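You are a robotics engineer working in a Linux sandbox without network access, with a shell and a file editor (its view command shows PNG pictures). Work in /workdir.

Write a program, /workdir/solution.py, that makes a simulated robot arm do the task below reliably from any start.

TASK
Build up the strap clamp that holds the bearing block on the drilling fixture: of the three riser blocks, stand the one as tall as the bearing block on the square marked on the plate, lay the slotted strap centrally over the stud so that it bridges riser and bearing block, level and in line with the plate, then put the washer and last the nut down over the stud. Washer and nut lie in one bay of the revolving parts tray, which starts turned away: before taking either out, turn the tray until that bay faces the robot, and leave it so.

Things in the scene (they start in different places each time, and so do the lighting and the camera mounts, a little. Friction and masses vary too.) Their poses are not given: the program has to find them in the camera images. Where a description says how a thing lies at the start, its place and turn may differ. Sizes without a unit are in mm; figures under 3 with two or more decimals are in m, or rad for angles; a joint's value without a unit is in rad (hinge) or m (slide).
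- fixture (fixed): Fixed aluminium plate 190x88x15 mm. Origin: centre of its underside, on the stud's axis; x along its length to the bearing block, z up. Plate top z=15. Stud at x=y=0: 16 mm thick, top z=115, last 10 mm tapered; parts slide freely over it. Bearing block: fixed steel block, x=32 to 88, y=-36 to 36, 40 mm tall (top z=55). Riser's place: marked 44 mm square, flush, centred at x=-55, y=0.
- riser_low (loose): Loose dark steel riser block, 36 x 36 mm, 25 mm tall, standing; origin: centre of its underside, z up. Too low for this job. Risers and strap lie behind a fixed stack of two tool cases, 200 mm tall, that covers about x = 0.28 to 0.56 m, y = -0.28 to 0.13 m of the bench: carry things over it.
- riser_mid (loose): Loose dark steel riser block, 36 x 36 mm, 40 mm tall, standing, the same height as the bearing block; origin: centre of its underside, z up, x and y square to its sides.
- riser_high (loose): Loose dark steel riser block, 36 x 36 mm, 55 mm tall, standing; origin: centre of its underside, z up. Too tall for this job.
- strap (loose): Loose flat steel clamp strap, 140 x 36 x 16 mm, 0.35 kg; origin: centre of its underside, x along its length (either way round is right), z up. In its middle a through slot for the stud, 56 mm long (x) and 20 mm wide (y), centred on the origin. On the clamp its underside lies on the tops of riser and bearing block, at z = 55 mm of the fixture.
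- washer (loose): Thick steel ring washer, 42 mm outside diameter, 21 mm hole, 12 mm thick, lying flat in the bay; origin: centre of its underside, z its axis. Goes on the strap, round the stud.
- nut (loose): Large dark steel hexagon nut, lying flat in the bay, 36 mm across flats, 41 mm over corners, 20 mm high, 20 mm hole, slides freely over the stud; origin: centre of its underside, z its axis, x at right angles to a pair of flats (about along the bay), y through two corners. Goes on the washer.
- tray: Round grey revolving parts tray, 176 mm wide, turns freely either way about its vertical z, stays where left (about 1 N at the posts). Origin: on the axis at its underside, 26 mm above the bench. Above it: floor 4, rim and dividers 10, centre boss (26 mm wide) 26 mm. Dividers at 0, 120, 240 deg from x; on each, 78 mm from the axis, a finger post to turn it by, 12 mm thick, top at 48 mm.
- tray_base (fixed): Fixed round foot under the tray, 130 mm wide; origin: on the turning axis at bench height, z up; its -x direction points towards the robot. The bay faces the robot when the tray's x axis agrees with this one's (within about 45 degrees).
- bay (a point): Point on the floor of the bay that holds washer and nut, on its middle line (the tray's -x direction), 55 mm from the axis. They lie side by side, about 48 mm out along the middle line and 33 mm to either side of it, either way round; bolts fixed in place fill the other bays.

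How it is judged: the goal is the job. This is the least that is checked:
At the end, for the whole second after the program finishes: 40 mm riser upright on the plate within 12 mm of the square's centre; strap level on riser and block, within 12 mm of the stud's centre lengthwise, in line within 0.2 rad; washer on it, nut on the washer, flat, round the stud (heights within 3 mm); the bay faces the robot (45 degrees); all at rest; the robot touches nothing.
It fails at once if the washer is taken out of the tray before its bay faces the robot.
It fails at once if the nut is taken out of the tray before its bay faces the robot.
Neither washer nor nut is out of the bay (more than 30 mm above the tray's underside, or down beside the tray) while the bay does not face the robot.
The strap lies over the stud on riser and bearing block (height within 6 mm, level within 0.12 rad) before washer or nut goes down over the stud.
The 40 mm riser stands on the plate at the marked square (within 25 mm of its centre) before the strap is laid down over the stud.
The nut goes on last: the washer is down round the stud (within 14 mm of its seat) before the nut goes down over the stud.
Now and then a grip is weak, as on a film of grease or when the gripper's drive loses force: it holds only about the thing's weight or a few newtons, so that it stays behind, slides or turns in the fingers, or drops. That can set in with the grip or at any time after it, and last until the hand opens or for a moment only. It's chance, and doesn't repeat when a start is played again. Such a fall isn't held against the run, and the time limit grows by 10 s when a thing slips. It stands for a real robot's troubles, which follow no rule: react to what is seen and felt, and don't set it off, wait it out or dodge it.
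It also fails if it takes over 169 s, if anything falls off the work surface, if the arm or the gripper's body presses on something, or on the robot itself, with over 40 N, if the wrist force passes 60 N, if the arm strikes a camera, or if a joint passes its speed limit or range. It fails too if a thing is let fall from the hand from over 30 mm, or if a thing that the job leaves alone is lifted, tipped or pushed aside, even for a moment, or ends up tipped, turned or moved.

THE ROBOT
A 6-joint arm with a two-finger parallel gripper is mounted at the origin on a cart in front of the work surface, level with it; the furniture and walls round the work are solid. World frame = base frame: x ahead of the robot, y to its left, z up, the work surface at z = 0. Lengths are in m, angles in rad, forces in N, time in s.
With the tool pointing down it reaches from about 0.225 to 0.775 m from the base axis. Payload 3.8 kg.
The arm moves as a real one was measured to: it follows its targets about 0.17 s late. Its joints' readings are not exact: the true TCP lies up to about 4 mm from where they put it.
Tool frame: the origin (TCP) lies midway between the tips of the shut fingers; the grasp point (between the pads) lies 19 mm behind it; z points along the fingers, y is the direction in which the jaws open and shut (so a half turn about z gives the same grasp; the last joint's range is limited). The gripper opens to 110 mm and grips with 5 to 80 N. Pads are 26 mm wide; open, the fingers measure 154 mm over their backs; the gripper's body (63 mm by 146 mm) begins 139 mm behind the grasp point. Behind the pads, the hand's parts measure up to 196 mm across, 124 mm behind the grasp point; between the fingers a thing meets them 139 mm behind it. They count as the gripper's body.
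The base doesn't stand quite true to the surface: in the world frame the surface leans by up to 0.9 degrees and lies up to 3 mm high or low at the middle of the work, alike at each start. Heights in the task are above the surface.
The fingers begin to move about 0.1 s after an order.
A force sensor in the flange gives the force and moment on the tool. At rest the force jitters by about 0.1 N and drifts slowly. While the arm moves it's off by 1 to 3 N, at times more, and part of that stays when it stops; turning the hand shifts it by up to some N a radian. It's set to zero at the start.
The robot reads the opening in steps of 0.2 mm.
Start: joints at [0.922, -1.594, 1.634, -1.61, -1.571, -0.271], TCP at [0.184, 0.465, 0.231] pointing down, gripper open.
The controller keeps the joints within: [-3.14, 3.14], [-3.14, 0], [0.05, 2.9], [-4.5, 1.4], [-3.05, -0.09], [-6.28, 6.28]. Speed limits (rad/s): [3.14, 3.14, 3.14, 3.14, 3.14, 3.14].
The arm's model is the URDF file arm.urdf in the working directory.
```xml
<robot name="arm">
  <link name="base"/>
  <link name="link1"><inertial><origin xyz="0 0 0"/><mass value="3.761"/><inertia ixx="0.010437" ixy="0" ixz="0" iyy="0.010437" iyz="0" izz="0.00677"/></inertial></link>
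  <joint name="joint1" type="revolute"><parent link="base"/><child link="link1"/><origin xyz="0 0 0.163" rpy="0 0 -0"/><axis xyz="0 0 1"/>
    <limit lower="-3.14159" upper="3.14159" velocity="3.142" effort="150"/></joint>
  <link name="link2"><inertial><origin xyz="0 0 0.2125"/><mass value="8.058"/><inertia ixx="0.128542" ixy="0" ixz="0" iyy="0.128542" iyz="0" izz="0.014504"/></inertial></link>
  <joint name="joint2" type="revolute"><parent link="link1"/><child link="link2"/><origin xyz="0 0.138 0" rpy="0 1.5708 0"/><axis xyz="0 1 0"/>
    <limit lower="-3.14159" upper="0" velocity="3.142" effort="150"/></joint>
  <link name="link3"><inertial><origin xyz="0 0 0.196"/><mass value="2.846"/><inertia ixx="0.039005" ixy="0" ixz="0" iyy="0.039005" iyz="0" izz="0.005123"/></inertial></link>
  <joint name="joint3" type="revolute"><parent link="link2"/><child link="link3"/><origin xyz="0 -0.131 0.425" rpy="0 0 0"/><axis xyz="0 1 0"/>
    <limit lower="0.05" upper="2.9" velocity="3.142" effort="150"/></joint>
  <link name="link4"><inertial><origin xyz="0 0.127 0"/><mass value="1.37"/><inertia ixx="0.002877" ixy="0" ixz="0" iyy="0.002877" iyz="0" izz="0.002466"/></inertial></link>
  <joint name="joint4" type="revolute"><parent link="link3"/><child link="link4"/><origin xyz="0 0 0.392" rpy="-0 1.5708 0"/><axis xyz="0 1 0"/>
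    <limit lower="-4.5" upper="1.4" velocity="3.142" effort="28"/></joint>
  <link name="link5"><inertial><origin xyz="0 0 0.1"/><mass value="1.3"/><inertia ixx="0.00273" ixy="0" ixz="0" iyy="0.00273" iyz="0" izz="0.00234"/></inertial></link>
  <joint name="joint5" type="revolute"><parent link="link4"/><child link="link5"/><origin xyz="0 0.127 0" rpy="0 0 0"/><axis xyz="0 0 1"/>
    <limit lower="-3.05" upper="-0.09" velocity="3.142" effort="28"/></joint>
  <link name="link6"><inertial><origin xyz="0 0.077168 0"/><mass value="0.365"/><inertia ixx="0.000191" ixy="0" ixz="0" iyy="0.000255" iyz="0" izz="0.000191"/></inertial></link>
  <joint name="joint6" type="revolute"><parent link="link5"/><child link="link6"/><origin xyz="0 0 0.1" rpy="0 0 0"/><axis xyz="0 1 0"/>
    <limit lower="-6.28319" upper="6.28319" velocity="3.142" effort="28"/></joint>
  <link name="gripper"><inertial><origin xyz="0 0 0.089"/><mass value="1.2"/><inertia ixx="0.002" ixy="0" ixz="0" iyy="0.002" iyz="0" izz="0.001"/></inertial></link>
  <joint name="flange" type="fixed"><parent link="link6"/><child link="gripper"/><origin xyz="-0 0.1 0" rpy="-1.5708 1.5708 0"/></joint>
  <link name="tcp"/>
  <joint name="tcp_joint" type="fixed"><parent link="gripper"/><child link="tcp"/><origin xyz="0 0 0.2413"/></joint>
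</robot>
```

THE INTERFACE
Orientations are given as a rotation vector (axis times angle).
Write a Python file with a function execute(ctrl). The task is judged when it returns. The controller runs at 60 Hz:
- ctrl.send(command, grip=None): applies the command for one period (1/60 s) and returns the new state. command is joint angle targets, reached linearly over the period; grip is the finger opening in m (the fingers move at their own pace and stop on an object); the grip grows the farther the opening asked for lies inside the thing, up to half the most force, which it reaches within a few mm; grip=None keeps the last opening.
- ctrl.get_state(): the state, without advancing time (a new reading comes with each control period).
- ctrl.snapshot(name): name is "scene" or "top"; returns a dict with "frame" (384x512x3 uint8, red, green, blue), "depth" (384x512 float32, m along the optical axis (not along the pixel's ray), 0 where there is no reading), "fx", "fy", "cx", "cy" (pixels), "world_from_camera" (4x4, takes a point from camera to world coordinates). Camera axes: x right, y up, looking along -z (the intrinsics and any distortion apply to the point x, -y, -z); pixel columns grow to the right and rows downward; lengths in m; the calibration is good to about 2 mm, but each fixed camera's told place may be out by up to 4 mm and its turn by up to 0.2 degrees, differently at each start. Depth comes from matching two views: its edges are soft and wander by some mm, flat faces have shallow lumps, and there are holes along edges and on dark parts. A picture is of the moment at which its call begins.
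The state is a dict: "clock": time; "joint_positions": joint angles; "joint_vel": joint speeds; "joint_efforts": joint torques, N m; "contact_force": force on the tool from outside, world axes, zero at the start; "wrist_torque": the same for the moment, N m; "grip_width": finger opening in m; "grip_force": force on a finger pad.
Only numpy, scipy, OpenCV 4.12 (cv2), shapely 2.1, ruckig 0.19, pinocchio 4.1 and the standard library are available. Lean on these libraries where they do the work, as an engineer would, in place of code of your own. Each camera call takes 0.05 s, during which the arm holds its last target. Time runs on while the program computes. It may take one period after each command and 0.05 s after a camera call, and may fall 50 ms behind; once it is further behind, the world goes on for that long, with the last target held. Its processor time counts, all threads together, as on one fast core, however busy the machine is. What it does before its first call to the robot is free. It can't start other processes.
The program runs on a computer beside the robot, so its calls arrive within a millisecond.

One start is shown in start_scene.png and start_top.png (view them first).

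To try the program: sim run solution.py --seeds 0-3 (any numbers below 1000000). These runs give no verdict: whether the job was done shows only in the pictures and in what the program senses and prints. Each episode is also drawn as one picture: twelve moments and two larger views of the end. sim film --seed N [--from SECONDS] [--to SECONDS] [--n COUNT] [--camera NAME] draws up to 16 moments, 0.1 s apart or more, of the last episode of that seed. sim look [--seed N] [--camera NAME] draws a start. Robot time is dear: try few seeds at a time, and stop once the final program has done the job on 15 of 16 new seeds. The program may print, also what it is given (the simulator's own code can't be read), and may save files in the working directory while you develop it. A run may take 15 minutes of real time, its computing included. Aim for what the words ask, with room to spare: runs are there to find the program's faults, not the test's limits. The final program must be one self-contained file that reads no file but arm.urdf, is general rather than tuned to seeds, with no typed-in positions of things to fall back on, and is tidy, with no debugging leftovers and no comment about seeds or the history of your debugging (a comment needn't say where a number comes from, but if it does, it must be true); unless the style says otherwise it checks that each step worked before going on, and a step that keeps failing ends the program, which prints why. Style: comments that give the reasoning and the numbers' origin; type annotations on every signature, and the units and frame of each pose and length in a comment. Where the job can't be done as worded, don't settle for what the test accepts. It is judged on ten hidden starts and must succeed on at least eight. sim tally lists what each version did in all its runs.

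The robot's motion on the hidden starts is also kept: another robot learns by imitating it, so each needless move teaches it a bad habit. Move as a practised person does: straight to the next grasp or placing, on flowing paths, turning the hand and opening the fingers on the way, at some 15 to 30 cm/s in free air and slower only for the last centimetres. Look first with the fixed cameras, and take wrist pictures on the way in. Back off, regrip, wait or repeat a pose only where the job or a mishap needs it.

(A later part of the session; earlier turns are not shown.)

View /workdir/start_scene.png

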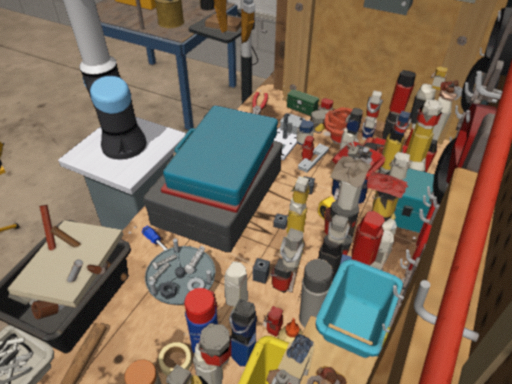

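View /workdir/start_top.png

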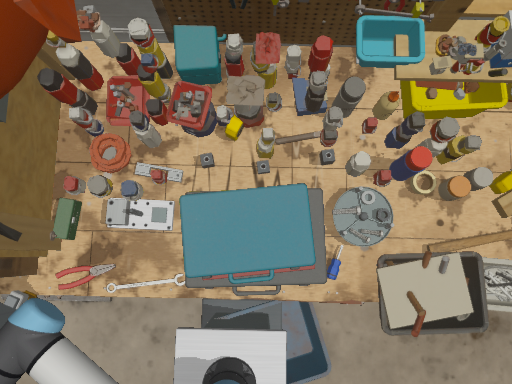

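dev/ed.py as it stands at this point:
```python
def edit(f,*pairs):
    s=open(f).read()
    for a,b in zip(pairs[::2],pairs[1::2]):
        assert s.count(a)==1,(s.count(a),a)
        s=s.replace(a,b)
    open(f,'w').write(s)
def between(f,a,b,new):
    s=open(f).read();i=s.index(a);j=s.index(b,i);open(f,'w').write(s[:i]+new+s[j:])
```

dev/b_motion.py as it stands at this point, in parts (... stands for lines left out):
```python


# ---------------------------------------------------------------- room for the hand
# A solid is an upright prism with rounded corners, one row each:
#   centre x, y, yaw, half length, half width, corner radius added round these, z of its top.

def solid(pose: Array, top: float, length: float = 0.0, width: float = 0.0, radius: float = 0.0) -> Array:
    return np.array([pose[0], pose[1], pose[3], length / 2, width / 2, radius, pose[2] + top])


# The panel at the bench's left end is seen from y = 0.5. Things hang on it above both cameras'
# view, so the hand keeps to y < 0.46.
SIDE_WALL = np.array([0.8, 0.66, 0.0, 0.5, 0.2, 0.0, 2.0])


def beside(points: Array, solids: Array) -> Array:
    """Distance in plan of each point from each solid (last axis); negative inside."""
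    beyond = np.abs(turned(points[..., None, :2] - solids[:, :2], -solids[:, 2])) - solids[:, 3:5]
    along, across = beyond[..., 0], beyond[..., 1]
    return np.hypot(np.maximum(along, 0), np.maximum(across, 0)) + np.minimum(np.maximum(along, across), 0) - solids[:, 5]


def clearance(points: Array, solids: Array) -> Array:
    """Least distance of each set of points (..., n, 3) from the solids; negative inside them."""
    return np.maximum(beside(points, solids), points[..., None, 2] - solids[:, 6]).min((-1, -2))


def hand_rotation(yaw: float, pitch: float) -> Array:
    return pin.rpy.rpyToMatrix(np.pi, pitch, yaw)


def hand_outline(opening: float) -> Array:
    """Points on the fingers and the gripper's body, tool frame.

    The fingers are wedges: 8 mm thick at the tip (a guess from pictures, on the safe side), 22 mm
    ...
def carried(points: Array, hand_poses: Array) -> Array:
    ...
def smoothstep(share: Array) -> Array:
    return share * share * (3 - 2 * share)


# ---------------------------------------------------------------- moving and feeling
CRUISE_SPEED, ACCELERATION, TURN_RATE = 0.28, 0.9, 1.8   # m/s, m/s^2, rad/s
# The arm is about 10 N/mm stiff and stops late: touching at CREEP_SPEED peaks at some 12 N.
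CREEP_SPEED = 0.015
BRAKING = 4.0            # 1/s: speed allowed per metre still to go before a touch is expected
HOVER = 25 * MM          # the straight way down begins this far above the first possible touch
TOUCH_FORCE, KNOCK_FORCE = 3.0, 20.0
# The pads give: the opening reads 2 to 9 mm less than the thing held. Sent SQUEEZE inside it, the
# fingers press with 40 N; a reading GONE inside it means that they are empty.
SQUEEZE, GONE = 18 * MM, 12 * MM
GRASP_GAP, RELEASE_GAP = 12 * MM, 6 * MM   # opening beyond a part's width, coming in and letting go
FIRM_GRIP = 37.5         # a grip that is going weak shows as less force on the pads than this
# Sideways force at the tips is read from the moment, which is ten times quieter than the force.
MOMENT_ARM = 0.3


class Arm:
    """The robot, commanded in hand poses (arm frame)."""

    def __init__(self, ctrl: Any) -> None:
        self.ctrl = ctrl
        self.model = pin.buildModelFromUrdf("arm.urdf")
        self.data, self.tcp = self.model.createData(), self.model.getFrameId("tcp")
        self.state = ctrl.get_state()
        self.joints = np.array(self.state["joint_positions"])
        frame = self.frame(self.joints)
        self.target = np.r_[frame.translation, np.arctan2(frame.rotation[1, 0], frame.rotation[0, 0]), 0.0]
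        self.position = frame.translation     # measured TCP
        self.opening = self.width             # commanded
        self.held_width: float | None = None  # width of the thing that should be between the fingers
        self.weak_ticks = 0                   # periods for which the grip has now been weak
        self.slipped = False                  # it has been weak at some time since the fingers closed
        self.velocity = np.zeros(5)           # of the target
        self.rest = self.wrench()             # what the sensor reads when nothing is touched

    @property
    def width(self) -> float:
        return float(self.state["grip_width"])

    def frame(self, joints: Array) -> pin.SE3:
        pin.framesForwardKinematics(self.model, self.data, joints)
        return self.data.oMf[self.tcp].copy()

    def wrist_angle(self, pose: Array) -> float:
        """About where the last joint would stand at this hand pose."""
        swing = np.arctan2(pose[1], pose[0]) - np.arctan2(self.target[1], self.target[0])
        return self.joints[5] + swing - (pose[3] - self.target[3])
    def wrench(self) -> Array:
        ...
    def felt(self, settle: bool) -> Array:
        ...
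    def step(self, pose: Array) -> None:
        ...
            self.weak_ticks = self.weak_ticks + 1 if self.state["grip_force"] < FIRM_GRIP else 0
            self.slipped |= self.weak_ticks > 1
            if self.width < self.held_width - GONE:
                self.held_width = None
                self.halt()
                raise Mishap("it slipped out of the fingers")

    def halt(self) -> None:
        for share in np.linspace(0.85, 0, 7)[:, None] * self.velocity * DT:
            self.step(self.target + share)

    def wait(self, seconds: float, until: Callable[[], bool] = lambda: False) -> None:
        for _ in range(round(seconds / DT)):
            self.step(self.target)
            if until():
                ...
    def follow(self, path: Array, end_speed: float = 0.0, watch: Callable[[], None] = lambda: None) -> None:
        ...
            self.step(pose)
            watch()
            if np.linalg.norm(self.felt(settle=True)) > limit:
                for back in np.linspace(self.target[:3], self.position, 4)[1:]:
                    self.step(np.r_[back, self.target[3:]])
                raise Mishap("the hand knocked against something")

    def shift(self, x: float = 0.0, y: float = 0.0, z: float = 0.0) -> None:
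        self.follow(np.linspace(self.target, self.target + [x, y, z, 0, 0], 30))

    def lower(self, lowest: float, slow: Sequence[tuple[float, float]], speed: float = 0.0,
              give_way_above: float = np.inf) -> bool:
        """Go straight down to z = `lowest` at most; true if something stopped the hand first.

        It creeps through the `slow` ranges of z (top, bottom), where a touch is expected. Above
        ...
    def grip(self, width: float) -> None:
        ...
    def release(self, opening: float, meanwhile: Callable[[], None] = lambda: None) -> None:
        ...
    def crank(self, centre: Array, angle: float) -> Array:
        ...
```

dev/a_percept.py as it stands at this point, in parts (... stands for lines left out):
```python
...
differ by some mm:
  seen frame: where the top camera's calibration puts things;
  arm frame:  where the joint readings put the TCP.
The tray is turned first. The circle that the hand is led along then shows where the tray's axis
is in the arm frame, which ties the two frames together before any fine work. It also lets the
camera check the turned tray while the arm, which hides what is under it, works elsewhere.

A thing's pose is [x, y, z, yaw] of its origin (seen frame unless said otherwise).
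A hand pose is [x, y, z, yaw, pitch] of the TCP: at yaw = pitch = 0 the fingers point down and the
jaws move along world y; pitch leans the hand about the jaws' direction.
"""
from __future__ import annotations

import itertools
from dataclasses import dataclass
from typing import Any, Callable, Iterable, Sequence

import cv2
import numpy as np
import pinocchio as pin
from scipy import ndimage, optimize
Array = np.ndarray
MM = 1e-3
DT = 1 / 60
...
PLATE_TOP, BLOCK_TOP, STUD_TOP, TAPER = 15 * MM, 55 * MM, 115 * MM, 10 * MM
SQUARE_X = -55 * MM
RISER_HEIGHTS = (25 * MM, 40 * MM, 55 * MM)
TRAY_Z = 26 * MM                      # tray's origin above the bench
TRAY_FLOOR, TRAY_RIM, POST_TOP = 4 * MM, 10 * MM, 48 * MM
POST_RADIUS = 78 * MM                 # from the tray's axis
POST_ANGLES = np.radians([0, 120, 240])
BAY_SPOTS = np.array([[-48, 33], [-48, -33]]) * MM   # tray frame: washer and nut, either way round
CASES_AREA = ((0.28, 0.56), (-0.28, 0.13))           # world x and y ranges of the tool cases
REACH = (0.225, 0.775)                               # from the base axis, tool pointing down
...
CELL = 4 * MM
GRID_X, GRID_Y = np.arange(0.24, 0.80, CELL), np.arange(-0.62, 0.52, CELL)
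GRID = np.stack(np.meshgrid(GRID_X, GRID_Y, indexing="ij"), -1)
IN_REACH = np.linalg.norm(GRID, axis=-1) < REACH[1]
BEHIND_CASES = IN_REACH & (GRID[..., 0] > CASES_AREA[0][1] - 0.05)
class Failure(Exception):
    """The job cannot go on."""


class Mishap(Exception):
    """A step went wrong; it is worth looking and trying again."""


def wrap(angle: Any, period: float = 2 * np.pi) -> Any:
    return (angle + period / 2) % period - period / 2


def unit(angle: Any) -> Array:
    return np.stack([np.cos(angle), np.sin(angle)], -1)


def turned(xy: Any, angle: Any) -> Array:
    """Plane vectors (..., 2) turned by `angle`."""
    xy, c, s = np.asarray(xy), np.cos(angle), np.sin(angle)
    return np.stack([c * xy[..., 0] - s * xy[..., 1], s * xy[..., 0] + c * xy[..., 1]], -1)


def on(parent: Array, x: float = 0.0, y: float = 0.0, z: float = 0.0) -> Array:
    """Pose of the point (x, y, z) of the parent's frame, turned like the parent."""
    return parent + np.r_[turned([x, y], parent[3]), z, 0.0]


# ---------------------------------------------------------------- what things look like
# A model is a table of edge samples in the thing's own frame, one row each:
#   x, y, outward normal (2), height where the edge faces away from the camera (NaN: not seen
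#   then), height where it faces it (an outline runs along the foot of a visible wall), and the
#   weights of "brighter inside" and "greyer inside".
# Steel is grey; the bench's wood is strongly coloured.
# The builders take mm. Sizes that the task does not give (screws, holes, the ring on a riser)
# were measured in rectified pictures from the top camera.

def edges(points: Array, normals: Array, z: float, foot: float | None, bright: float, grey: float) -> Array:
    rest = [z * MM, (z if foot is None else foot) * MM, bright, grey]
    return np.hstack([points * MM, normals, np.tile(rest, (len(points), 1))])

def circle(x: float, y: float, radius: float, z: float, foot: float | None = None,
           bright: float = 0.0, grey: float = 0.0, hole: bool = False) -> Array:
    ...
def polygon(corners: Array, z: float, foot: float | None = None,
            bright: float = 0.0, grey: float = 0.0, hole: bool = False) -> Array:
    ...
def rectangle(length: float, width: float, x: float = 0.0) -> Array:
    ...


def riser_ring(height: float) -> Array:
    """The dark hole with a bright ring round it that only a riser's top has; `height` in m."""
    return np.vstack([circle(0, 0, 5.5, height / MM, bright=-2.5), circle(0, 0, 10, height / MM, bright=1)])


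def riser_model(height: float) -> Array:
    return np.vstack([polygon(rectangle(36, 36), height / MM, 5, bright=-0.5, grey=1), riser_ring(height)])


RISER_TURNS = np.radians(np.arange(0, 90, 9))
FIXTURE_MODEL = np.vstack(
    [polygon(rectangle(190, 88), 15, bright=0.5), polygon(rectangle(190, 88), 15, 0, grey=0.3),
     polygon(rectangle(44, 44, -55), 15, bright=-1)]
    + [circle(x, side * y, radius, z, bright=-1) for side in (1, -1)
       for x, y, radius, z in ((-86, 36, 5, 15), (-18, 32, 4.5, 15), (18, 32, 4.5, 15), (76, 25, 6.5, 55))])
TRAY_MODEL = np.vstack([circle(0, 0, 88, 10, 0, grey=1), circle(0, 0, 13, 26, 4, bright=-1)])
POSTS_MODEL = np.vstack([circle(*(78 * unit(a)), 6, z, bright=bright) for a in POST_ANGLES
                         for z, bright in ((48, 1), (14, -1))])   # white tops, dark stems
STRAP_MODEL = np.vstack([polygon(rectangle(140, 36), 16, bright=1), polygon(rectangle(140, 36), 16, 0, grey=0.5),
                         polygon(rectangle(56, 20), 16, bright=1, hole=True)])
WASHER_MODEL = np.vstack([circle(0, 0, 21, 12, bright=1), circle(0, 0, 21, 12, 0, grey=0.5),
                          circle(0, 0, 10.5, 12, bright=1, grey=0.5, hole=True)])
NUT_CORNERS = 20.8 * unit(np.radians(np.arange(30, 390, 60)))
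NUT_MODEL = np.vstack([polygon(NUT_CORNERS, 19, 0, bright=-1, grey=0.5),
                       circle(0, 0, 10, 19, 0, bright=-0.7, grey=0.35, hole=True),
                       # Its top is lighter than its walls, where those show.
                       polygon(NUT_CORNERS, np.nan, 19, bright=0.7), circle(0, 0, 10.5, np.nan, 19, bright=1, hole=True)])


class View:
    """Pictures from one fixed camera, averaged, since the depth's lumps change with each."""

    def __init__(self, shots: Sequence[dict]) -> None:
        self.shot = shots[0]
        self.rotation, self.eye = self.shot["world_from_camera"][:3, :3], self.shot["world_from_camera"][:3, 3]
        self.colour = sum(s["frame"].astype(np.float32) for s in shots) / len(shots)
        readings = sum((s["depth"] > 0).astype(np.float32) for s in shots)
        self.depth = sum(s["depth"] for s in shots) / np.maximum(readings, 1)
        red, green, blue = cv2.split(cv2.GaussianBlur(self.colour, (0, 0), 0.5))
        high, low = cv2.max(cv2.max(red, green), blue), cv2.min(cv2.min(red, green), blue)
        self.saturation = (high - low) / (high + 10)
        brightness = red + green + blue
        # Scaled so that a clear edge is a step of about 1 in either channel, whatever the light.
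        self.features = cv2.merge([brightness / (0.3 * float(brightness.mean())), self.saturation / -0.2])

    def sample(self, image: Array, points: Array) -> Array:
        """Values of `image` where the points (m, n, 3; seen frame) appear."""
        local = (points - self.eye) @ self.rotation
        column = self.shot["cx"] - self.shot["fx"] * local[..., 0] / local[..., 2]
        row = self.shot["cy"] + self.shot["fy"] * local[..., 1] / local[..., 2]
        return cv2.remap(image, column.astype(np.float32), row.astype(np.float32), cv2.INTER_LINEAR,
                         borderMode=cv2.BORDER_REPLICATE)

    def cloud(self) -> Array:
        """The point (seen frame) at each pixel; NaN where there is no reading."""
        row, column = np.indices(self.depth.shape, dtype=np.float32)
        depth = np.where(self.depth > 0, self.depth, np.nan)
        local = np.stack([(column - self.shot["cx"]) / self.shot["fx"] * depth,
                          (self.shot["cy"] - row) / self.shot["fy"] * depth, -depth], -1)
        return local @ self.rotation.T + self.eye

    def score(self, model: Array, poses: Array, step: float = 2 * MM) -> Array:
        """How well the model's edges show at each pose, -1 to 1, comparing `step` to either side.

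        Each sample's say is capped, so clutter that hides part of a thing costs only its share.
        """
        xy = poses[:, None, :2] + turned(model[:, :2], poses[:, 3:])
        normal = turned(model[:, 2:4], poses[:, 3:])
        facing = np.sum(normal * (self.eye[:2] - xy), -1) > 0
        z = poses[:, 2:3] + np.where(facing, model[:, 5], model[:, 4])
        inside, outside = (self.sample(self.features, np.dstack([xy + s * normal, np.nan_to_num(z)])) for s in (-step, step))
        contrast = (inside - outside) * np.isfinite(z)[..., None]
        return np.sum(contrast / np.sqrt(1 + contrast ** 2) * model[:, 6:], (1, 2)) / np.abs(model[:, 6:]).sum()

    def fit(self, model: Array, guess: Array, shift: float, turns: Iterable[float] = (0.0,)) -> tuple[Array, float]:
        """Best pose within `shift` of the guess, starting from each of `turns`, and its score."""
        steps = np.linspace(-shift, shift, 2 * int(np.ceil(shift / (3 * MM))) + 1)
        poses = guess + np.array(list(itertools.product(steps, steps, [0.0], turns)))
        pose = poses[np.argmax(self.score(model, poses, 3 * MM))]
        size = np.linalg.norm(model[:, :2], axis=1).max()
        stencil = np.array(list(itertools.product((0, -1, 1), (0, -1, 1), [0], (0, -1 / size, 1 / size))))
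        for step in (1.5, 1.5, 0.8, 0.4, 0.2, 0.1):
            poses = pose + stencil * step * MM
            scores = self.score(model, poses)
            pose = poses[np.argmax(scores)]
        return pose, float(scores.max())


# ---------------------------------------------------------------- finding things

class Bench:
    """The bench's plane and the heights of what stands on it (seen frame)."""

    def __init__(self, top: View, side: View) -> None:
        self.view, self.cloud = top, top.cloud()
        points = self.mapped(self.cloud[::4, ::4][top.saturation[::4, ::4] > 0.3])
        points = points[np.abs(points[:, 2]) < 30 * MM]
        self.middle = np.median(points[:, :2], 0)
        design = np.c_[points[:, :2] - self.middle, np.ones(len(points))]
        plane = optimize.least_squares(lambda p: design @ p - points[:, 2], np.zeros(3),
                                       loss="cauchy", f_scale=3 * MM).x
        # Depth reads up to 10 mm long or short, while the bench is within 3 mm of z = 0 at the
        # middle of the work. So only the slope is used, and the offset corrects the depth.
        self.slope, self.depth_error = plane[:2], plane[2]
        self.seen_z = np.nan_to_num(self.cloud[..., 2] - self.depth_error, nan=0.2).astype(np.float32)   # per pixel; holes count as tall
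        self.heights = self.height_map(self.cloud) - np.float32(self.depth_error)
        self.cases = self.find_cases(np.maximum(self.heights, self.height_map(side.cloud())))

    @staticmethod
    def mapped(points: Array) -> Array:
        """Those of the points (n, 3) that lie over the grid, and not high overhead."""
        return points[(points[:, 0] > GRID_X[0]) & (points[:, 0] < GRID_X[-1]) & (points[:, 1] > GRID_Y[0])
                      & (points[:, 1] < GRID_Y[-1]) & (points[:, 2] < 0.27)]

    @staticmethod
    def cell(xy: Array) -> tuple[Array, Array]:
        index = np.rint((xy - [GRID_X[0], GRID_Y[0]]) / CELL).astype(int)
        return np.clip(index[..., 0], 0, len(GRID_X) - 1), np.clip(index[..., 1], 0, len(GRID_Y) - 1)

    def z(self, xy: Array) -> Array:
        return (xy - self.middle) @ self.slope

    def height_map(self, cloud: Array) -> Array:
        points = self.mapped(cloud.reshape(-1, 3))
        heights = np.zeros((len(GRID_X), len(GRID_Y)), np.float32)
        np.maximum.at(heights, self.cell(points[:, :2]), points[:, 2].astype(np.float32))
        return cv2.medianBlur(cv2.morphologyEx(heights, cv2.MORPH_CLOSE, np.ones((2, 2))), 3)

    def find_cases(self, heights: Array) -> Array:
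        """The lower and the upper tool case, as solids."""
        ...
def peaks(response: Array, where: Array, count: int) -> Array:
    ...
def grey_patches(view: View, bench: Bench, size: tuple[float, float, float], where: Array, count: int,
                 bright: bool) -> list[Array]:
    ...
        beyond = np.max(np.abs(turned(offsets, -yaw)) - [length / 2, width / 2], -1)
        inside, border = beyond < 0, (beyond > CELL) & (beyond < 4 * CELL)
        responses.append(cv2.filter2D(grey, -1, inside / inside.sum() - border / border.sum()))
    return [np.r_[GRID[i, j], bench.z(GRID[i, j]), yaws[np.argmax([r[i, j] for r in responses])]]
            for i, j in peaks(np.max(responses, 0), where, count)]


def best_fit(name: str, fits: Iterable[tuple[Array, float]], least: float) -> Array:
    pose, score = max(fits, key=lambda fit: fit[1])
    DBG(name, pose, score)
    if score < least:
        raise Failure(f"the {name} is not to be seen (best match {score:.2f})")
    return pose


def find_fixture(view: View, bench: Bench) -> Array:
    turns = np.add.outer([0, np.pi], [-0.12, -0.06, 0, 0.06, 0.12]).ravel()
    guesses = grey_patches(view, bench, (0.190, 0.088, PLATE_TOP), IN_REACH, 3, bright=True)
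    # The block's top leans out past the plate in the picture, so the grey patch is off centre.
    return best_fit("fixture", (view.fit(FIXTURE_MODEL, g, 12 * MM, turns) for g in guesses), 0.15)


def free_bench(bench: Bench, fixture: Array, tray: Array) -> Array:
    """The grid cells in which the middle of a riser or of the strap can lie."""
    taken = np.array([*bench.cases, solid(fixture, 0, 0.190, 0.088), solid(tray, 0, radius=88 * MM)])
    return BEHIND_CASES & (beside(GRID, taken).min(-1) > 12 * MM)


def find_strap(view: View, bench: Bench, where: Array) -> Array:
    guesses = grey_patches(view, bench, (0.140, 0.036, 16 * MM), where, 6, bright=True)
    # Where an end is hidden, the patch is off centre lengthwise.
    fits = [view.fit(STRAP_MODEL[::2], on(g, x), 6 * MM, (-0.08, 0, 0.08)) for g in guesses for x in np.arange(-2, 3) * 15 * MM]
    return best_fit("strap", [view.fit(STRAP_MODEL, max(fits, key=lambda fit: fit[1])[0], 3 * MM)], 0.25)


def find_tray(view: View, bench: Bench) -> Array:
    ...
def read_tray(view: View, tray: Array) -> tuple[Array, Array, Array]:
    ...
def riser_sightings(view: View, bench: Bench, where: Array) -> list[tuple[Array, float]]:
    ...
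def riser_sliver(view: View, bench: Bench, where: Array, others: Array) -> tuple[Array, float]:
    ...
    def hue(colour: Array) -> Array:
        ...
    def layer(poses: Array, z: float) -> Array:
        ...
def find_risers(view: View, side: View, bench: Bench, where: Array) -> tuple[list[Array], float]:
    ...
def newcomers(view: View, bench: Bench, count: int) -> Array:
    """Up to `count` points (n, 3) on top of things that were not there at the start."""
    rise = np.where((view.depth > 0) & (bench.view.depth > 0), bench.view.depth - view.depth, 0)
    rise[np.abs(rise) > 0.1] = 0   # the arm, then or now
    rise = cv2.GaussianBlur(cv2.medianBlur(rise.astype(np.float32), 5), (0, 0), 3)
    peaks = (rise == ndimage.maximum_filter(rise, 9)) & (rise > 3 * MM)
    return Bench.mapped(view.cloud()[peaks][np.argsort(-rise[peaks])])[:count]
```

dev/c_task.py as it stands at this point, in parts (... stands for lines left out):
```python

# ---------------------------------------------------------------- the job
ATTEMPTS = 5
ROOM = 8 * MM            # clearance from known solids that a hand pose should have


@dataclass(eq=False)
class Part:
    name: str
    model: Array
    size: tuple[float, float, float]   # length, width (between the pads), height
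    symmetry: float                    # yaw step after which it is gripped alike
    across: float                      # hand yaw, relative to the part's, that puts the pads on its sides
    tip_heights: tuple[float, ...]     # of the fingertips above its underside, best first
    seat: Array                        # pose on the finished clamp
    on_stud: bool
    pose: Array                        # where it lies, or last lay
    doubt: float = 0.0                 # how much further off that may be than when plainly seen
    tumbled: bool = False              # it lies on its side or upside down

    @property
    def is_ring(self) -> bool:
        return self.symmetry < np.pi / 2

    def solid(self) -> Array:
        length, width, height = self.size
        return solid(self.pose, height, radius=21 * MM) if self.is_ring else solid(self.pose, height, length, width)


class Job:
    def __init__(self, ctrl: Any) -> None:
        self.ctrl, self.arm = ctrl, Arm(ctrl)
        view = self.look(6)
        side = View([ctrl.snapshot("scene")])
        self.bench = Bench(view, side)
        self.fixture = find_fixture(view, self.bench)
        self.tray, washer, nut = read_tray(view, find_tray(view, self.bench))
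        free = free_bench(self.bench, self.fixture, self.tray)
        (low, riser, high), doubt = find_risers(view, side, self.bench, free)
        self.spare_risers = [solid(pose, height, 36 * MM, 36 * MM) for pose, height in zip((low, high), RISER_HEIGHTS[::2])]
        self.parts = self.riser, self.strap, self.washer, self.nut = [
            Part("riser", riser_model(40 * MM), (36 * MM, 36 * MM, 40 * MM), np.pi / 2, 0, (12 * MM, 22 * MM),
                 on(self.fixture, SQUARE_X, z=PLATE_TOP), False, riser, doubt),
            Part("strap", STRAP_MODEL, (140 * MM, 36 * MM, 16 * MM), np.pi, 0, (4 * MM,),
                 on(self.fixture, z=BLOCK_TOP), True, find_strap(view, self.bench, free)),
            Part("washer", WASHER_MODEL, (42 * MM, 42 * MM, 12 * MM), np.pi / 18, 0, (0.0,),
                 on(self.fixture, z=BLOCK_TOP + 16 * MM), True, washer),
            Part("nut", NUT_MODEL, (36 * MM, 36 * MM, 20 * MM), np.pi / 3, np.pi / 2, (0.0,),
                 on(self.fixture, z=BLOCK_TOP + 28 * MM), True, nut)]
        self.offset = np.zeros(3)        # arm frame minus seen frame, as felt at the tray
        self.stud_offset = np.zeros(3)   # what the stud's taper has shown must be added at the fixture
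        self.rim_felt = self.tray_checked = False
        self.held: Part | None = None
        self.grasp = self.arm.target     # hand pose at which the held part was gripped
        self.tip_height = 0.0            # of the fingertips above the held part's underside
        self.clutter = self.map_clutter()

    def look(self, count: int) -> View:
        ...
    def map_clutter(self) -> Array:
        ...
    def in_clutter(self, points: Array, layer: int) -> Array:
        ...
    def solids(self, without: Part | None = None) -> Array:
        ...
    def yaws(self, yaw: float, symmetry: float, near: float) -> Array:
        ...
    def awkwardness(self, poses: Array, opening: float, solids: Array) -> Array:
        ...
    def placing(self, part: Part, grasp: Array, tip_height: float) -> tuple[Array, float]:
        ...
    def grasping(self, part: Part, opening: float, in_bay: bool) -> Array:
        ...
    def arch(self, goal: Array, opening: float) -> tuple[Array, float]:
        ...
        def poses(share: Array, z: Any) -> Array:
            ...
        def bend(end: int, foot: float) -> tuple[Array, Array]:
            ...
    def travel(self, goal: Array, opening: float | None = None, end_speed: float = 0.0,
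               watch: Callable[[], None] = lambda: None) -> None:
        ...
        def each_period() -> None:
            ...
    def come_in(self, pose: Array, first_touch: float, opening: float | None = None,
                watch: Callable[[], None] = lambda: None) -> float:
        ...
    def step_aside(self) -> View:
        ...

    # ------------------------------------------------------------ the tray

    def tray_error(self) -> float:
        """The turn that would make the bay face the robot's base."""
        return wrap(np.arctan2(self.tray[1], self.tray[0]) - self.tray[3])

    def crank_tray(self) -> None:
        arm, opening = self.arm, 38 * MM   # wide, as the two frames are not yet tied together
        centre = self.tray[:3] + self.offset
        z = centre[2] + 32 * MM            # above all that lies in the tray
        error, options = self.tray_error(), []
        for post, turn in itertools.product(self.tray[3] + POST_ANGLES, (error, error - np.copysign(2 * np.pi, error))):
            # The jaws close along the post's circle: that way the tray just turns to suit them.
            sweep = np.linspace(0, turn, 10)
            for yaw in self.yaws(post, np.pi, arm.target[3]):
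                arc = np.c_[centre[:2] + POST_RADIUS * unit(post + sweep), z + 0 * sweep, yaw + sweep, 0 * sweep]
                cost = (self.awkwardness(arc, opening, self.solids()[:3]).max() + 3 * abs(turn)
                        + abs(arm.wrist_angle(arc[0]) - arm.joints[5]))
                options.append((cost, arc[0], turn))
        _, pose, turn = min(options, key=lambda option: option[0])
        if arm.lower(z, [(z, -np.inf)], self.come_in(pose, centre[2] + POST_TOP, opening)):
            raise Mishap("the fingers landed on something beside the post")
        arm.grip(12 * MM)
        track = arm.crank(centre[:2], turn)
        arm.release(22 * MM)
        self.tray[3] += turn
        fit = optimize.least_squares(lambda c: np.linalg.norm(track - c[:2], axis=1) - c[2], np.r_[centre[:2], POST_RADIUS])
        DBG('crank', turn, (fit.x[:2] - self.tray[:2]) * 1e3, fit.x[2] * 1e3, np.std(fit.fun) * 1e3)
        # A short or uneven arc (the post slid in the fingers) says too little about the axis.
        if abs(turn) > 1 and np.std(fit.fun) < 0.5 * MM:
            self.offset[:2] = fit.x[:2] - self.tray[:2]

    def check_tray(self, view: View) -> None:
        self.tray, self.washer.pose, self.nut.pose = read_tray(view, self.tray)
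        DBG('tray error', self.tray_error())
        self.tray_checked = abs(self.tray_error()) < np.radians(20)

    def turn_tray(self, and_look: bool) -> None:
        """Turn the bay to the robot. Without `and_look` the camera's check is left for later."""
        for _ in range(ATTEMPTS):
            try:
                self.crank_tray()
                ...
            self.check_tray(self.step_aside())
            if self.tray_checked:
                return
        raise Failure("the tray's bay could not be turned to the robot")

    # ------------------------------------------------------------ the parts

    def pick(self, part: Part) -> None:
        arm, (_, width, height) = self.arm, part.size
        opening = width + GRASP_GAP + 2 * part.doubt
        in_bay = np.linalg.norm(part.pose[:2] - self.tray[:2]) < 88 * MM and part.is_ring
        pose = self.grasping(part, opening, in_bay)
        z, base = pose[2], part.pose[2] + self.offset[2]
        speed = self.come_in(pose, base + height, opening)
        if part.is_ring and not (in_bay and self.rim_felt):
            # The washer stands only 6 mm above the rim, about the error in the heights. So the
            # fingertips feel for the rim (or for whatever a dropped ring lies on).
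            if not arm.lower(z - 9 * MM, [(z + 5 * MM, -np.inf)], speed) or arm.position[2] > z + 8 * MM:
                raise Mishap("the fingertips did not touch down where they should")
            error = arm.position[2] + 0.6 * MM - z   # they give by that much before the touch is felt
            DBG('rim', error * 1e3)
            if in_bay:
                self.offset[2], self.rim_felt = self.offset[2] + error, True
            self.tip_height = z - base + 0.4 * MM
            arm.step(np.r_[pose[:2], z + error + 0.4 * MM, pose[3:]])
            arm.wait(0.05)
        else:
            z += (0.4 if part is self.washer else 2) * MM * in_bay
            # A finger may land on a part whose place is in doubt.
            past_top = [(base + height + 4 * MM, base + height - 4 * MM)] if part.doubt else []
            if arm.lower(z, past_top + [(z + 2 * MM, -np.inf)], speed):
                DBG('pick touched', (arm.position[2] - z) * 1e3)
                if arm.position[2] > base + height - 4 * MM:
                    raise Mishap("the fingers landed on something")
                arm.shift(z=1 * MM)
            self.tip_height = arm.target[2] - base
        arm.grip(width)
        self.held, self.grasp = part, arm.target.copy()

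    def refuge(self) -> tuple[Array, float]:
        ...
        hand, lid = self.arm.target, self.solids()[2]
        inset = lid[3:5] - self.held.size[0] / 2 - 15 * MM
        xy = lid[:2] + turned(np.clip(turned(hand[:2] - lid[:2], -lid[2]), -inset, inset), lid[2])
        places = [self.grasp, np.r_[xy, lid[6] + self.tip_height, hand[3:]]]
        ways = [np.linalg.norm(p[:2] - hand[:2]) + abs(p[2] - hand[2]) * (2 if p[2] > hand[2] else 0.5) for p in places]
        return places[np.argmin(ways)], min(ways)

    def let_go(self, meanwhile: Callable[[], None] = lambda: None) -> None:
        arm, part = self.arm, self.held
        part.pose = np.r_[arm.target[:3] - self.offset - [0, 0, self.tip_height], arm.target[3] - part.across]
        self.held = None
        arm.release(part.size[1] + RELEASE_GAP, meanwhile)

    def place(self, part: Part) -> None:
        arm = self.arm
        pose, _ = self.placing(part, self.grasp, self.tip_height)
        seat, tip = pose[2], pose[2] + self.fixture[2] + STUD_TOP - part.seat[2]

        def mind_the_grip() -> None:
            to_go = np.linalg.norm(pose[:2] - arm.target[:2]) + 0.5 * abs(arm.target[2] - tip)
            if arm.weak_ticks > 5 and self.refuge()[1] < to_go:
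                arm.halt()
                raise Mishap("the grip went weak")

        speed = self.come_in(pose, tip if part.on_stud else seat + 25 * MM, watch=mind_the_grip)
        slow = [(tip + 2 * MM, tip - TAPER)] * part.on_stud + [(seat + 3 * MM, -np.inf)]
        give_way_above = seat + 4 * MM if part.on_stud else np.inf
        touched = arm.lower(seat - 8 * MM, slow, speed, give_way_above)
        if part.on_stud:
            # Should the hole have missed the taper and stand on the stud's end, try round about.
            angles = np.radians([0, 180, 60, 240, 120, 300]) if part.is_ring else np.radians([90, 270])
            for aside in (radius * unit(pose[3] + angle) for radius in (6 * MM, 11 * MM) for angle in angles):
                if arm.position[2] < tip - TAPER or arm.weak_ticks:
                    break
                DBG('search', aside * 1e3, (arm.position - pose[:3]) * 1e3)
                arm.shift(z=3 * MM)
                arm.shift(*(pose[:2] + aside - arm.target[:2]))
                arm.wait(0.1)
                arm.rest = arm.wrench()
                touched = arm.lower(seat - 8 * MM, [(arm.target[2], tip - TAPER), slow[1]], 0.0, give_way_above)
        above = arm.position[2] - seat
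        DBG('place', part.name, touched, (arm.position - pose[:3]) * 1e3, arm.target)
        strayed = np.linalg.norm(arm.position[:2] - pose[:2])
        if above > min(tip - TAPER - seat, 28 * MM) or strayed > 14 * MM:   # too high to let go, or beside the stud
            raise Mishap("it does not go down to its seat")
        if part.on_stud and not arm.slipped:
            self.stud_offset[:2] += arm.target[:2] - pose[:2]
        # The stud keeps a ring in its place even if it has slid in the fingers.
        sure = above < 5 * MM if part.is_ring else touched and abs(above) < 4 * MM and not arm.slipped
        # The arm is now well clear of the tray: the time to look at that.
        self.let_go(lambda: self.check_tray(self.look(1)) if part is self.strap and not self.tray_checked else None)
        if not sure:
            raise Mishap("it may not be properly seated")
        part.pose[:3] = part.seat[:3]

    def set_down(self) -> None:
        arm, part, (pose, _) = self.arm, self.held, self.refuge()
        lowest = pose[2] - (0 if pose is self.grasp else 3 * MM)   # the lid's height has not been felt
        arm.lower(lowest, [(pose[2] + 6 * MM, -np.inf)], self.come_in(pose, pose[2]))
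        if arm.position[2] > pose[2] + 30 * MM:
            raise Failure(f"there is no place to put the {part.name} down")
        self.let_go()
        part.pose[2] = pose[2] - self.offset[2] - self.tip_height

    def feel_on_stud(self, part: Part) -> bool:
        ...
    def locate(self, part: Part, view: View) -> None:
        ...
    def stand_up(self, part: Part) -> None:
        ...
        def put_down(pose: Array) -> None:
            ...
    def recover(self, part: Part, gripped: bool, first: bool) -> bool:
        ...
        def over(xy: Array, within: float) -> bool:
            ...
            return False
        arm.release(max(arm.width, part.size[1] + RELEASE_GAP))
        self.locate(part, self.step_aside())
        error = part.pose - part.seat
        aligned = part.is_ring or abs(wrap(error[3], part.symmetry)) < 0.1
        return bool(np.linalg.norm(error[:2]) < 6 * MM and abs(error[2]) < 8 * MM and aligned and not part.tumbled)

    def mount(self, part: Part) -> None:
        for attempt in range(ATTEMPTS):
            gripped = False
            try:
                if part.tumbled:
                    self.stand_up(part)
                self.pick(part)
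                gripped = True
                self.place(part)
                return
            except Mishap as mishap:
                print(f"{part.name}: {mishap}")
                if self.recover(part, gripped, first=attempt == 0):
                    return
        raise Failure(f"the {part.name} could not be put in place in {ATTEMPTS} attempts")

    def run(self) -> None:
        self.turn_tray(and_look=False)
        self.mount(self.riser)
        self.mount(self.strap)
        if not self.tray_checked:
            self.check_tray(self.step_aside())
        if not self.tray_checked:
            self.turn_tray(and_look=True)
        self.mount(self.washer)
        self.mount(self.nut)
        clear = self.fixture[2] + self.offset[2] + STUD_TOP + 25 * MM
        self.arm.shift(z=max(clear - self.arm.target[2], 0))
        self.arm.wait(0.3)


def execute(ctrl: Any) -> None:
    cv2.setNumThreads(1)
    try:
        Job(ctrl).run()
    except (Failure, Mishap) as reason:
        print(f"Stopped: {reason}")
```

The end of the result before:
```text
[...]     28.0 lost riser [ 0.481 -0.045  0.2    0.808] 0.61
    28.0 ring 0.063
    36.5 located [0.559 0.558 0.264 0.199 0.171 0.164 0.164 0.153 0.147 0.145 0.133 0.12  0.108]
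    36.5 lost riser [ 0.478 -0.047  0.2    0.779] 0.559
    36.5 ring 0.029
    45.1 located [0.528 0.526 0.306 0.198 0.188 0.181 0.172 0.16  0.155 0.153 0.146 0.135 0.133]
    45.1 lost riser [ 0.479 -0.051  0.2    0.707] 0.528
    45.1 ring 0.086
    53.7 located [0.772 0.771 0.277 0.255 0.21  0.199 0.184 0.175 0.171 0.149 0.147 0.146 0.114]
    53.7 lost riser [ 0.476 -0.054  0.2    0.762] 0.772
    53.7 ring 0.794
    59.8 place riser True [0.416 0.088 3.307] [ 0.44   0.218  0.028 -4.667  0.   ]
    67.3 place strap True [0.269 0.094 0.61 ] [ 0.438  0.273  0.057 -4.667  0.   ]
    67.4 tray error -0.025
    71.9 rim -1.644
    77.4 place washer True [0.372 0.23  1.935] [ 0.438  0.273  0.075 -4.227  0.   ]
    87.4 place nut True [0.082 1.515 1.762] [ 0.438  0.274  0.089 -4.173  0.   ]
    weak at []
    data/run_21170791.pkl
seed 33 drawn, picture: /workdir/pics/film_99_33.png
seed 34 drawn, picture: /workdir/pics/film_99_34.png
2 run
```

```bash
cd /workdir; python3 - <<'E'
import sys,re;sys.path.insert(0,'dev')
from ed import *
a,b,c=(open(f'dev/{n}.py').read() for n in ('a_percept','b_motion','c_task'))
s=''.join(l for l in (a+b+c).splitlines(True) if not l.lstrip().startswith('DBG('))
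open('solution.py','w').write(s)
E
grep -n DBG solution.py; wc solution.py; awk 'length>120{print FILENAME": "FNR": "$0}' solution.py; python3 -m pyflakes solution.py 2>&1 | head
```

```text
 1187  8753 67042 solution.py
solution.py: 140:                        polygon(NUT_CORNERS, np.nan, 19, bright=0.7), circle(0, 0, 10.5, np.nan, 19, bright=1, hole=True)])
solution.py: 184:         inside, outside = (self.sample(self.features, np.dstack([xy + s * normal, np.nan_to_num(z)])) for s in (-step, step))
solution.py: 218:         self.seen_z = np.nan_to_num(self.cloud[..., 2] - self.depth_error, nan=0.2).astype(np.float32)   # per pixel; holes count as tall
solution.py: 308:     fits = [view.fit(STRAP_MODEL[::2], on(g, x), 6 * MM, (-0.08, 0, 0.08)) for g in guesses for x in np.arange(-2, 3) * 15 * MM]
solution.py: 354:     fits = [view.fit(model, np.r_[GRID[i, j], bench.z(GRID[i, j]), 0], 3 * MM, RISER_TURNS) for i, j in peaks(response, possible, 10)]
solution.py: 446:     return np.hypot(np.maximum(along, 0), np.maximum(across, 0)) + np.minimum(np.maximum(along, across), 0) - solids[:, 5]
solution.py: 738:         self.spare_risers = [solid(pose, height, 36 * MM, 36 * MM) for pose, height in zip((low, high), RISER_HEIGHTS[::2])]
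solution.py: 804:         yaws = self.yaws(unturned, np.pi / 9, unturned) if part.is_ring else self.yaws(part.seat[3], part.symmetry, unturned)
solution.py: 807:         cost = self.awkwardness(poses, part.size[1] + RELEASE_GAP, solids[:3] if part.on_stud else solids) + np.abs(yaws - unturned)
solution.py: 820:         cost = self.awkwardness(poses, opening, self.solids(part)) + 10 * np.abs(poses[:, 4]) + 200 * (poses[:, 2] - base[2])
solution.py: 861:         cruise = max(np.max(under - level[..., 2]) + 25 * MM, goal[2] + 25 * MM, foot + (25 * MM if foot > start[2] else 0))
solution.py: 927:         fit = optimize.least_squares(lambda c: np.linalg.norm(track - c[:2], axis=1) - c[2], np.r_[centre[:2], POST_RADIUS])
```

```bash
cd /workdir; python3 - <<'E'
import sys;sys.path.insert(0,'dev')
from ed import *
f='solution.py'
s=open(f).read()
# move the solids next to the other geometry helpers
i=s.index('# A solid is an upright prism');j=s.index('# The panel at the bench')
s=s[:i]+s[j:]
i=s.index('def beside(');j=s.index('def hand_rotation(')
s=s[:i]+s[j:]
s=s.replace('''# ---------------------------------------------------------------- what things look like''','''# A solid is an upright prism with rounded corners, one row each (m, rad; frame of its pose):
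#   centre x, y, yaw, half length, half width, corner radius added round these, z of its top.

def solid(pose: Array, top: float, length: float = 0.0, width: float = 0.0, radius: float = 0.0) -> Array:
    """The solid centred on a thing's pose, with its top `top` above that."""
    return np.array([pose[0], pose[1], pose[3], length / 2, width / 2, radius, pose[2] + top])


def beside(points: Array, solids: Array) -> Array:
    """Distance in plan of each point from each solid (last axis); negative inside."""
    beyond = np.abs(turned(points[..., None, :2] - solids[:, :2], -solids[:, 2])) - solids[:, 3:5]
    along, across = beyond[..., 0], beyond[..., 1]
    outside = np.hypot(np.maximum(along, 0), np.maximum(across, 0))
    return outside + np.minimum(np.maximum(along, across), 0) - solids[:, 5]


def clearance(points: Array, solids: Array) -> Array:
    """Least distance of each set of points (..., n, 3) from the solids; negative inside them."""
    return np.maximum(beside(points, solids), points[..., None, 2] - solids[:, 6]).min((-1, -2))


# ---------------------------------------------------------------- what things look like''')
open(f,'w').write(s)
edit(f,
'''A thing's pose is [x, y, z, yaw] of its origin (seen frame unless said otherwise).
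A hand pose is [x, y, z, yaw, pitch] of the TCP: at yaw = pitch = 0 the fingers point down and the
jaws move along world y; pitch leans the hand about the jaws' direction.
''','''A thing's pose is [x, y, z, yaw] of its origin, in the seen frame.
A hand pose is [x, y, z, yaw, pitch] of the TCP, in the arm frame: at yaw = pitch = 0 the fingers
point down and the jaws move along world y; pitch leans the hand about the jaws' direction.
''',
'''polygon(NUT_CORNERS, np.nan, 19, bright=0.7), circle''','''polygon(NUT_CORNERS, np.nan, 19, bright=0.7),
                       circle''',
'''        inside, outside = (self.sample(self.features, np.dstack([xy + s * normal, np.nan_to_num(z)])) for s in (-step, step))
''','''        inside, outside = (self.sample(self.features, np.dstack([xy + side * normal, np.nan_to_num(z)]))
                           for side in (-step, step))
''',
'''        self.seen_z = np.nan_to_num(self.cloud[..., 2] - self.depth_error, nan=0.2).astype(np.float32)   # per pixel; holes count as tall
        self.heights = self.height_map(self.cloud) - np.float32(self.depth_error)
''','''        # The z seen at each pixel (holes count as tall), and the z of the top in each grid cell.
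        self.seen_z = np.nan_to_num(cloud[..., 2] - depth_error, nan=0.2).astype(np.float32)
        self.heights = self.height_map(cloud) - np.float32(depth_error)
''','self.slope, self.depth_error = plane','self.slope, depth_error = plane','self.view, self.cloud = top, top.cloud()','self.view, cloud = top, top.cloud()','self.mapped(self.cloud[::4','self.mapped(cloud[::4',
'''    fits = [view.fit(STRAP_MODEL[::2], on(g, x), 6 * MM, (-0.08, 0, 0.08)) for g in guesses for x in''','''    fits = [view.fit(STRAP_MODEL[::2], on(g, x), 6 * MM, (-0.08, 0, 0.08))
            for g in guesses for x in''',
'''3 * MM, RISER_TURNS) for i, j in peaks''','''3 * MM, RISER_TURNS)
            for i, j in peaks''',
'''        self.spare_risers = [solid(pose, height, 36 * MM, 36 * MM) for pose, height in zip((low, high), RISER_HEIGHTS[::2])]
''','''        self.spare_risers = [solid(pose, height, 36 * MM, 36 * MM)
                             for pose, height in zip((low, high), RISER_HEIGHTS[::2])]
''',
'''        yaws = self.yaws(unturned, np.pi / 9, unturned) if part.is_ring else self.yaws(part.seat[3], part.symmetry, unturned)
''','''        yaws = self.yaws(*((unturned, np.pi / 9) if part.is_ring else (part.seat[3], part.symmetry)), unturned)
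''',
'''        cost = self.awkwardness(poses, part.size[1] + RELEASE_GAP, solids[:3] if part.on_stud else solids) + np.abs(yaws - unturned)
''','''        cost = self.awkwardness(poses, part.size[1] + RELEASE_GAP, solids[:3] if part.on_stud else solids)
        cost += np.abs(yaws - unturned)
''',
'''        cost = self.awkwardness(poses, opening, self.solids(part)) + 10 * np.abs(poses[:, 4]) + 200 * (poses[:, 2] - base[2])
''','''        cost = self.awkwardness(poses, opening, self.solids(part))
        cost += 10 * np.abs(poses[:, 4]) + 200 * (poses[:, 2] - base[2])   # an upright, deep grip is the surest
''',
'''        cruise = max(np.max(under - level[..., 2]) + 25 * MM, goal[2] + 25 * MM, foot + (25 * MM if foot > start[2] else 0))
''','''        cruise = max(max(np.max(under - level[..., 2]), goal[2]) + 25 * MM, foot + 25 * MM * (foot > start[2]))
''',
'''        fit = optimize.least_squares(lambda c: np.linalg.norm(track - c[:2], axis=1) - c[2], np.r_[centre[:2], POST_RADIUS])
''','''        fit = optimize.least_squares(lambda c: np.linalg.norm(track - c[:2], axis=1) - c[2],
                                     np.r_[centre[:2], POST_RADIUS])
''',
'''    peaks = (rise == ndimage.maximum_filter(rise, 9)) & (rise > 3 * MM)
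    return Bench.mapped(view.cloud()[peaks][np.argsort(-rise[peaks])])[:count]''','''    tops = (rise == ndimage.maximum_filter(rise, 9)) & (rise > 3 * MM)
    return Bench.mapped(view.cloud()[tops][np.argsort(-rise[tops])])[:count]''',
'"""Up to `count` points (n, 3) on top','"""Up to `count` points (n, 3; seen frame) on top',
# docstrings
'''def wrap(angle: Any, period: float = 2 * np.pi) -> Any:
''','''def wrap(angle: Any, period: float = 2 * np.pi) -> Any:
    """The equivalent angle nearest to zero."""
''',
'''def unit(angle: Any) -> Array:
''','''def unit(angle: Any) -> Array:
    """Unit vectors (..., 2) in the directions `angle`."""
''',
'''def riser_model(height: float) -> Array:
''','''def riser_model(height: float) -> Array:
    """`height` in m."""
''',
'''    def cell(xy: Array) -> tuple[Array, Array]:
''','''    def cell(xy: Array) -> tuple[Array, Array]:
        """Grid indices of the points (..., 2)."""
''',
'''    def z(self, xy: Array) -> Array:
''','''    def z(self, xy: Array) -> Array:
        """The z of the bench's surface at the points (..., 2)."""
''',
'''    def height_map(self, cloud: Array) -> Array:
''','''    def height_map(self, cloud: Array) -> Array:
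        """The z of the highest point of the cloud in each grid cell, without specks and pinholes."""
''',
'''least: float) -> Array:
''','''least: float) -> Array:
    """The pose with the best score, which must reach `least`."""
''',
'''def find_fixture(view: View, bench: Bench) -> Array:
''','''def find_fixture(view: View, bench: Bench) -> Array:
    """Pose of the fixture."""
''',
'''where: Array) -> Array:
    guesses = grey_patches(view, bench, (0.140''','''where: Array) -> Array:
    """Pose of the strap, among the grid cells `where`."""
    guesses = grey_patches(view, bench, (0.140''',
'''def hand_rotation(yaw: float, pitch: float) -> Array:
''','''def hand_rotation(yaw: float, pitch: float) -> Array:
    """Rotation from the tool frame to the world."""
''',
'''    def width(self) -> float:
''','''    def width(self) -> float:
        """The measured opening of the fingers."""
''',
'''    def frame(self, joints: Array) -> pin.SE3:
''','''    def frame(self, joints: Array) -> pin.SE3:
        """The tool frame, in the arm frame, at these joint angles."""
''',
'''    def halt(self) -> None:
''','''    def halt(self) -> None:
        """Brake to a stop within about 0.1 s."""
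''',
'''z: float = 0.0) -> None:
        self.follow''','''z: float = 0.0) -> None:
        """Move the hand in a straight line by this much, along the world's axes."""
        self.follow''',
'''    def solid(self) -> Array:
''','''    def solid(self) -> Array:
        """The room it takes up where it lies (seen frame)."""
''',
'''class Part:
''','''class Part:
    """A loose part of the clamp. Lengths in m, poses in the seen frame."""

''',
'''class Job:
''','''class Job:
    """What is known about the scene, and the steps of the job."""

''',
'''    def crank_tray(self) -> None:
''','''    def crank_tray(self) -> None:
        """Pinch the handiest post and lead it round, which also sets the offset between the frames."""
''',
'''    def check_tray(self, view: View) -> None:
        self.tray, self.washer.pose, self.nut.pose = read_tray(view, self.tray)
''','''    def check_tray(self, view: View) -> None:
        """See how the tray now stands (45 degrees off is the most allowed), and where its rings lie."""
        self.tray, self.washer.pose, self.nut.pose = read_tray(view, self.tray)
        print(f"tray: the bay is {abs(np.degrees(self.tray_error())):.0f} degrees from facing the robot")
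''',
'''    def pick(self, part: Part) -> None:
''','''    def pick(self, part: Part) -> None:
        """Go to the part and grip it."""
''',
'''    def let_go(self, meanwhile: Callable[[], None] = lambda: None) -> None:
''','''    def let_go(self, meanwhile: Callable[[], None] = lambda: None) -> None:
        """Release the held part, and note where it was left."""
''',
'''    def place(self, part: Part) -> None:
        arm = self.arm
        pose, _ = self.placing(part, self.grasp, self.tip_height)
''','''    def place(self, part: Part) -> None:
        """Carry the held part to its seat, feel it down and let go."""
        arm = self.arm
        pose, _ = self.placing(part, self.grasp, self.tip_height)
        # The hand's z when the part is seated, and when its underside is level with the stud's end.
''',
'''    def set_down(self) -> None:
''','''    def set_down(self) -> None:
        """Put the held part down at the nearest refuge, before it falls."""
''',
'''    def mount(self, part: Part) -> None:
        for attempt in range(ATTEMPTS):''','''    def mount(self, part: Part) -> None:
        """Bring a part to its seat, trying again after each mishap."""
        for attempt in range(ATTEMPTS):''',
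'''                self.place(part)
                return
            except Mishap as mishap:
                print(f"{part.name}: {mishap}")
                if self.recover(part, gripped, first=attempt == 0):
                    return
        raise Failure(f"the {part.name} could not be put in place in {ATTEMPTS} attempts")
''','''                self.place(part)
                break
            except Mishap as mishap:
                print(f"{part.name}: {mishap}")
                if self.recover(part, gripped, first=attempt == 0):
                    break
        else:
            raise Failure(f"the {part.name} could not be put in place in {ATTEMPTS} attempts")
        print(f"{part.name}: in place after {self.arm.state['clock']:.0f} s")
''',
'''        clear = self.fixture[2] + self.offset[2] + STUD_TOP + 25 * MM
''','''        clear = self.fixture[2] + self.offset[2] + STUD_TOP + 25 * MM   # z at which the fingers touch nothing
''',
'''def execute(ctrl: Any) -> None:
    cv2.setNumThreads(1)
''','''def execute(ctrl: Any) -> None:
    cv2.setNumThreads(1)   # all threads' time counts, so more of them gain nothing
''',
'''# The builders take mm. Sizes''','''# Rows are in m, but the builders take mm. Sizes''',
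'''# Rows are in m, but the builders take mm. Sizes that the task does not give (screws, holes, the ring on a riser)
# were measured in rectified pictures from the top camera.''','''# Rows are in m, but the builders take mm. Sizes that the task does not give (screws, holes, the
# ring on a riser) were measured in rectified pictures from the top camera.''',
'''        self.strap, self.washer''' if False else '''            z += (0.4 if part is self.washer else 2) * MM * in_bay
''','''            z += (0.4 if part is self.washer else 2) * MM * in_bay   # just clear of the rim
''',
)
E
awk 'length>120{print FILENAME": "FNR": "$0}' solution.py; python3 -c "import solution"; rm -rf __pycache__; sed -n 455,500p solution.py; sim run solution.py --seeds 100-105
```

```text
def newcomers(view: View, bench: Bench, count: int) -> Array:
    """Up to `count` points (n, 3; seen frame) on top of things that were not there at the start."""
    rise = np.where((view.depth > 0) & (bench.view.depth > 0), bench.view.depth - view.depth, 0)
    rise[np.abs(rise) > 0.1] = 0   # the arm, then or now
    rise = cv2.GaussianBlur(cv2.medianBlur(rise.astype(np.float32), 5), (0, 0), 3)
    tops = (rise == ndimage.maximum_filter(rise, 9)) & (rise > 3 * MM)
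    return Bench.mapped(view.cloud()[tops][np.argsort(-rise[tops])])[:count]


# ---------------------------------------------------------------- room for the hand
# The panel at the bench's left end is seen from y = 0.5. Things hang on it above both cameras'
# view, so the hand keeps to y < 0.46.
SIDE_WALL = np.array([0.8, 0.66, 0.0, 0.5, 0.2, 0.0, 2.0])


def hand_rotation(yaw: float, pitch: float) -> Array:
    """Rotation from the tool frame to the world."""
    return pin.rpy.rpyToMatrix(np.pi, pitch, yaw)


def hand_outline(opening: float) -> Array:
    """Points on the fingers and the gripper's body, tool frame.

    The fingers are wedges: 8 mm thick at the tip (a guess from pictures, on the safe side), 22 mm
    behind the pad and 43 mm at the root (from the described 154 and 196 mm over their backs).
    """
    points = []
    for back in np.array([0, 10, 22, 36, 50, 67, 87, 110, 143]) * MM:
        thickness = np.interp(back / MM, [0, 38, 110], [8, 22, 43]) * MM
        half_width = 13 * MM if back < 0.12 else 25 * MM
        points += [[x * half_width, side * (opening / 2 + y), -back]
                   for x in (-1, 0, 1) for y in (0, thickness) for side in (-1, 1)]
    body = polygon(rectangle(63, 146), 0)[::2, :2]
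    wrist = circle(0, 0, 45, 0)[::8, :2]
    return np.vstack([points] + [np.c_[ring, np.full(len(ring), -back)]
                                 for ring, back in ((body, 0.158), (body, 0.21), (wrist, 0.4))])


def carried(points: Array, hand_poses: Array) -> Array:
    """Tool-frame points (n, 3) in the world, for each of the hand poses (m, 5)."""
    return np.array([points @ hand_rotation(*pose[3:]).T + pose[:3] for pose in hand_poses])


def smoothstep(share: Array) -> Array:
    return share * share * (3 - 2 * share)

seed 100: ran (45.88 s, 0.33 s of it while the program computed)
  peaks (forces smoothed over 0.04 s; joint_speed as a share of its limit): {'wrist_N': 14.25, 'joint_speed': 0.48}
  printed:
    riser: in place after 16 s
    tray: the bay is 0 degrees from facing the robot
    strap: in place after 23 s
    washer: in place after 33 s
    nut: in place after 44 s
seed 101: ran (44.76 s, 0.39 s of it while the program computed)
  peaks (forces smoothed over 0.04 s; joint_speed as a share of its limit): {'wrist_N': 12.6, 'joint_speed': 0.45}
  printed:
    riser: in place after 16 s
    tray: the bay is 1 degrees from facing the robot
    strap: in place after 23 s
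    washer: in place after 33 s
    nut: in place after 43 s
seed 102: ran (46.33 s, 0.41 s of it while the program computed)
  peaks (forces smoothed over 0.04 s; joint_speed as a share of its limit): {'wrist_N': 11.99, 'joint_speed': 0.44}
  printed:
    riser: in place after 17 s
    tray: the bay is 0 degrees from facing the robot
    strap: in place after 24 s
    washer: in place after 34 s
    nut: in place after 44 s
seed 103: ran (47.2 s, 0.47 s of it while the program computed)
  peaks (forces smoothed over 0.04 s; joint_speed as a share of its limit): {'wrist_N': 11.19, 'joint_speed': 0.35}
  printed:
    riser: in place after 16 s
    tray: the bay is 1 degrees from facing the robot
    strap: in place after 24 s
    washer: in place after 35 s
    nut: in place after 45 s
seed 104: ran (50.58 s, 0.39 s of it while the program computed)
  peaks (forces smoothed over 0.04 s; joint_speed as a share of its limit): {'wrist_N': 10.37, 'joint_speed': 0.63}
  printed:
    riser: in place after 17 s
    tray: the bay is 0 degrees from facing the robot
    strap: in place after 25 s
    washer: in place after 36 s
    nut: the grip went weak
    nut: in place after 49 s
seed 105: ran (46.64 s, 0.34 s of it while the program computed)
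  peaks (forces smoothed over 0.04 s; joint_speed as a share of its limit): {'wrist_N': 12.21, 'joint_speed': 0.47}
  printed:
    riser: in place after 16 s
    tray: the bay is 0 degrees from facing the robot
    strap: in place after 24 s
    washer: in place after 34 s
    nut: in place after 45 s
seed 100 drawn, picture: /workdir/pics/film_105_100.png
seed 101 drawn, picture: /workdir/pics/film_105_101.png
seed 102 drawn, picture: /workdir/pics/film_105_102.png
seed 103 drawn, picture: /workdir/pics/film_105_103.png
seed 104 drawn, picture: /workdir/pics/film_105_104.png
seed 105 drawn, picture: /workdir/pics/film_105_105.png
6 run
```

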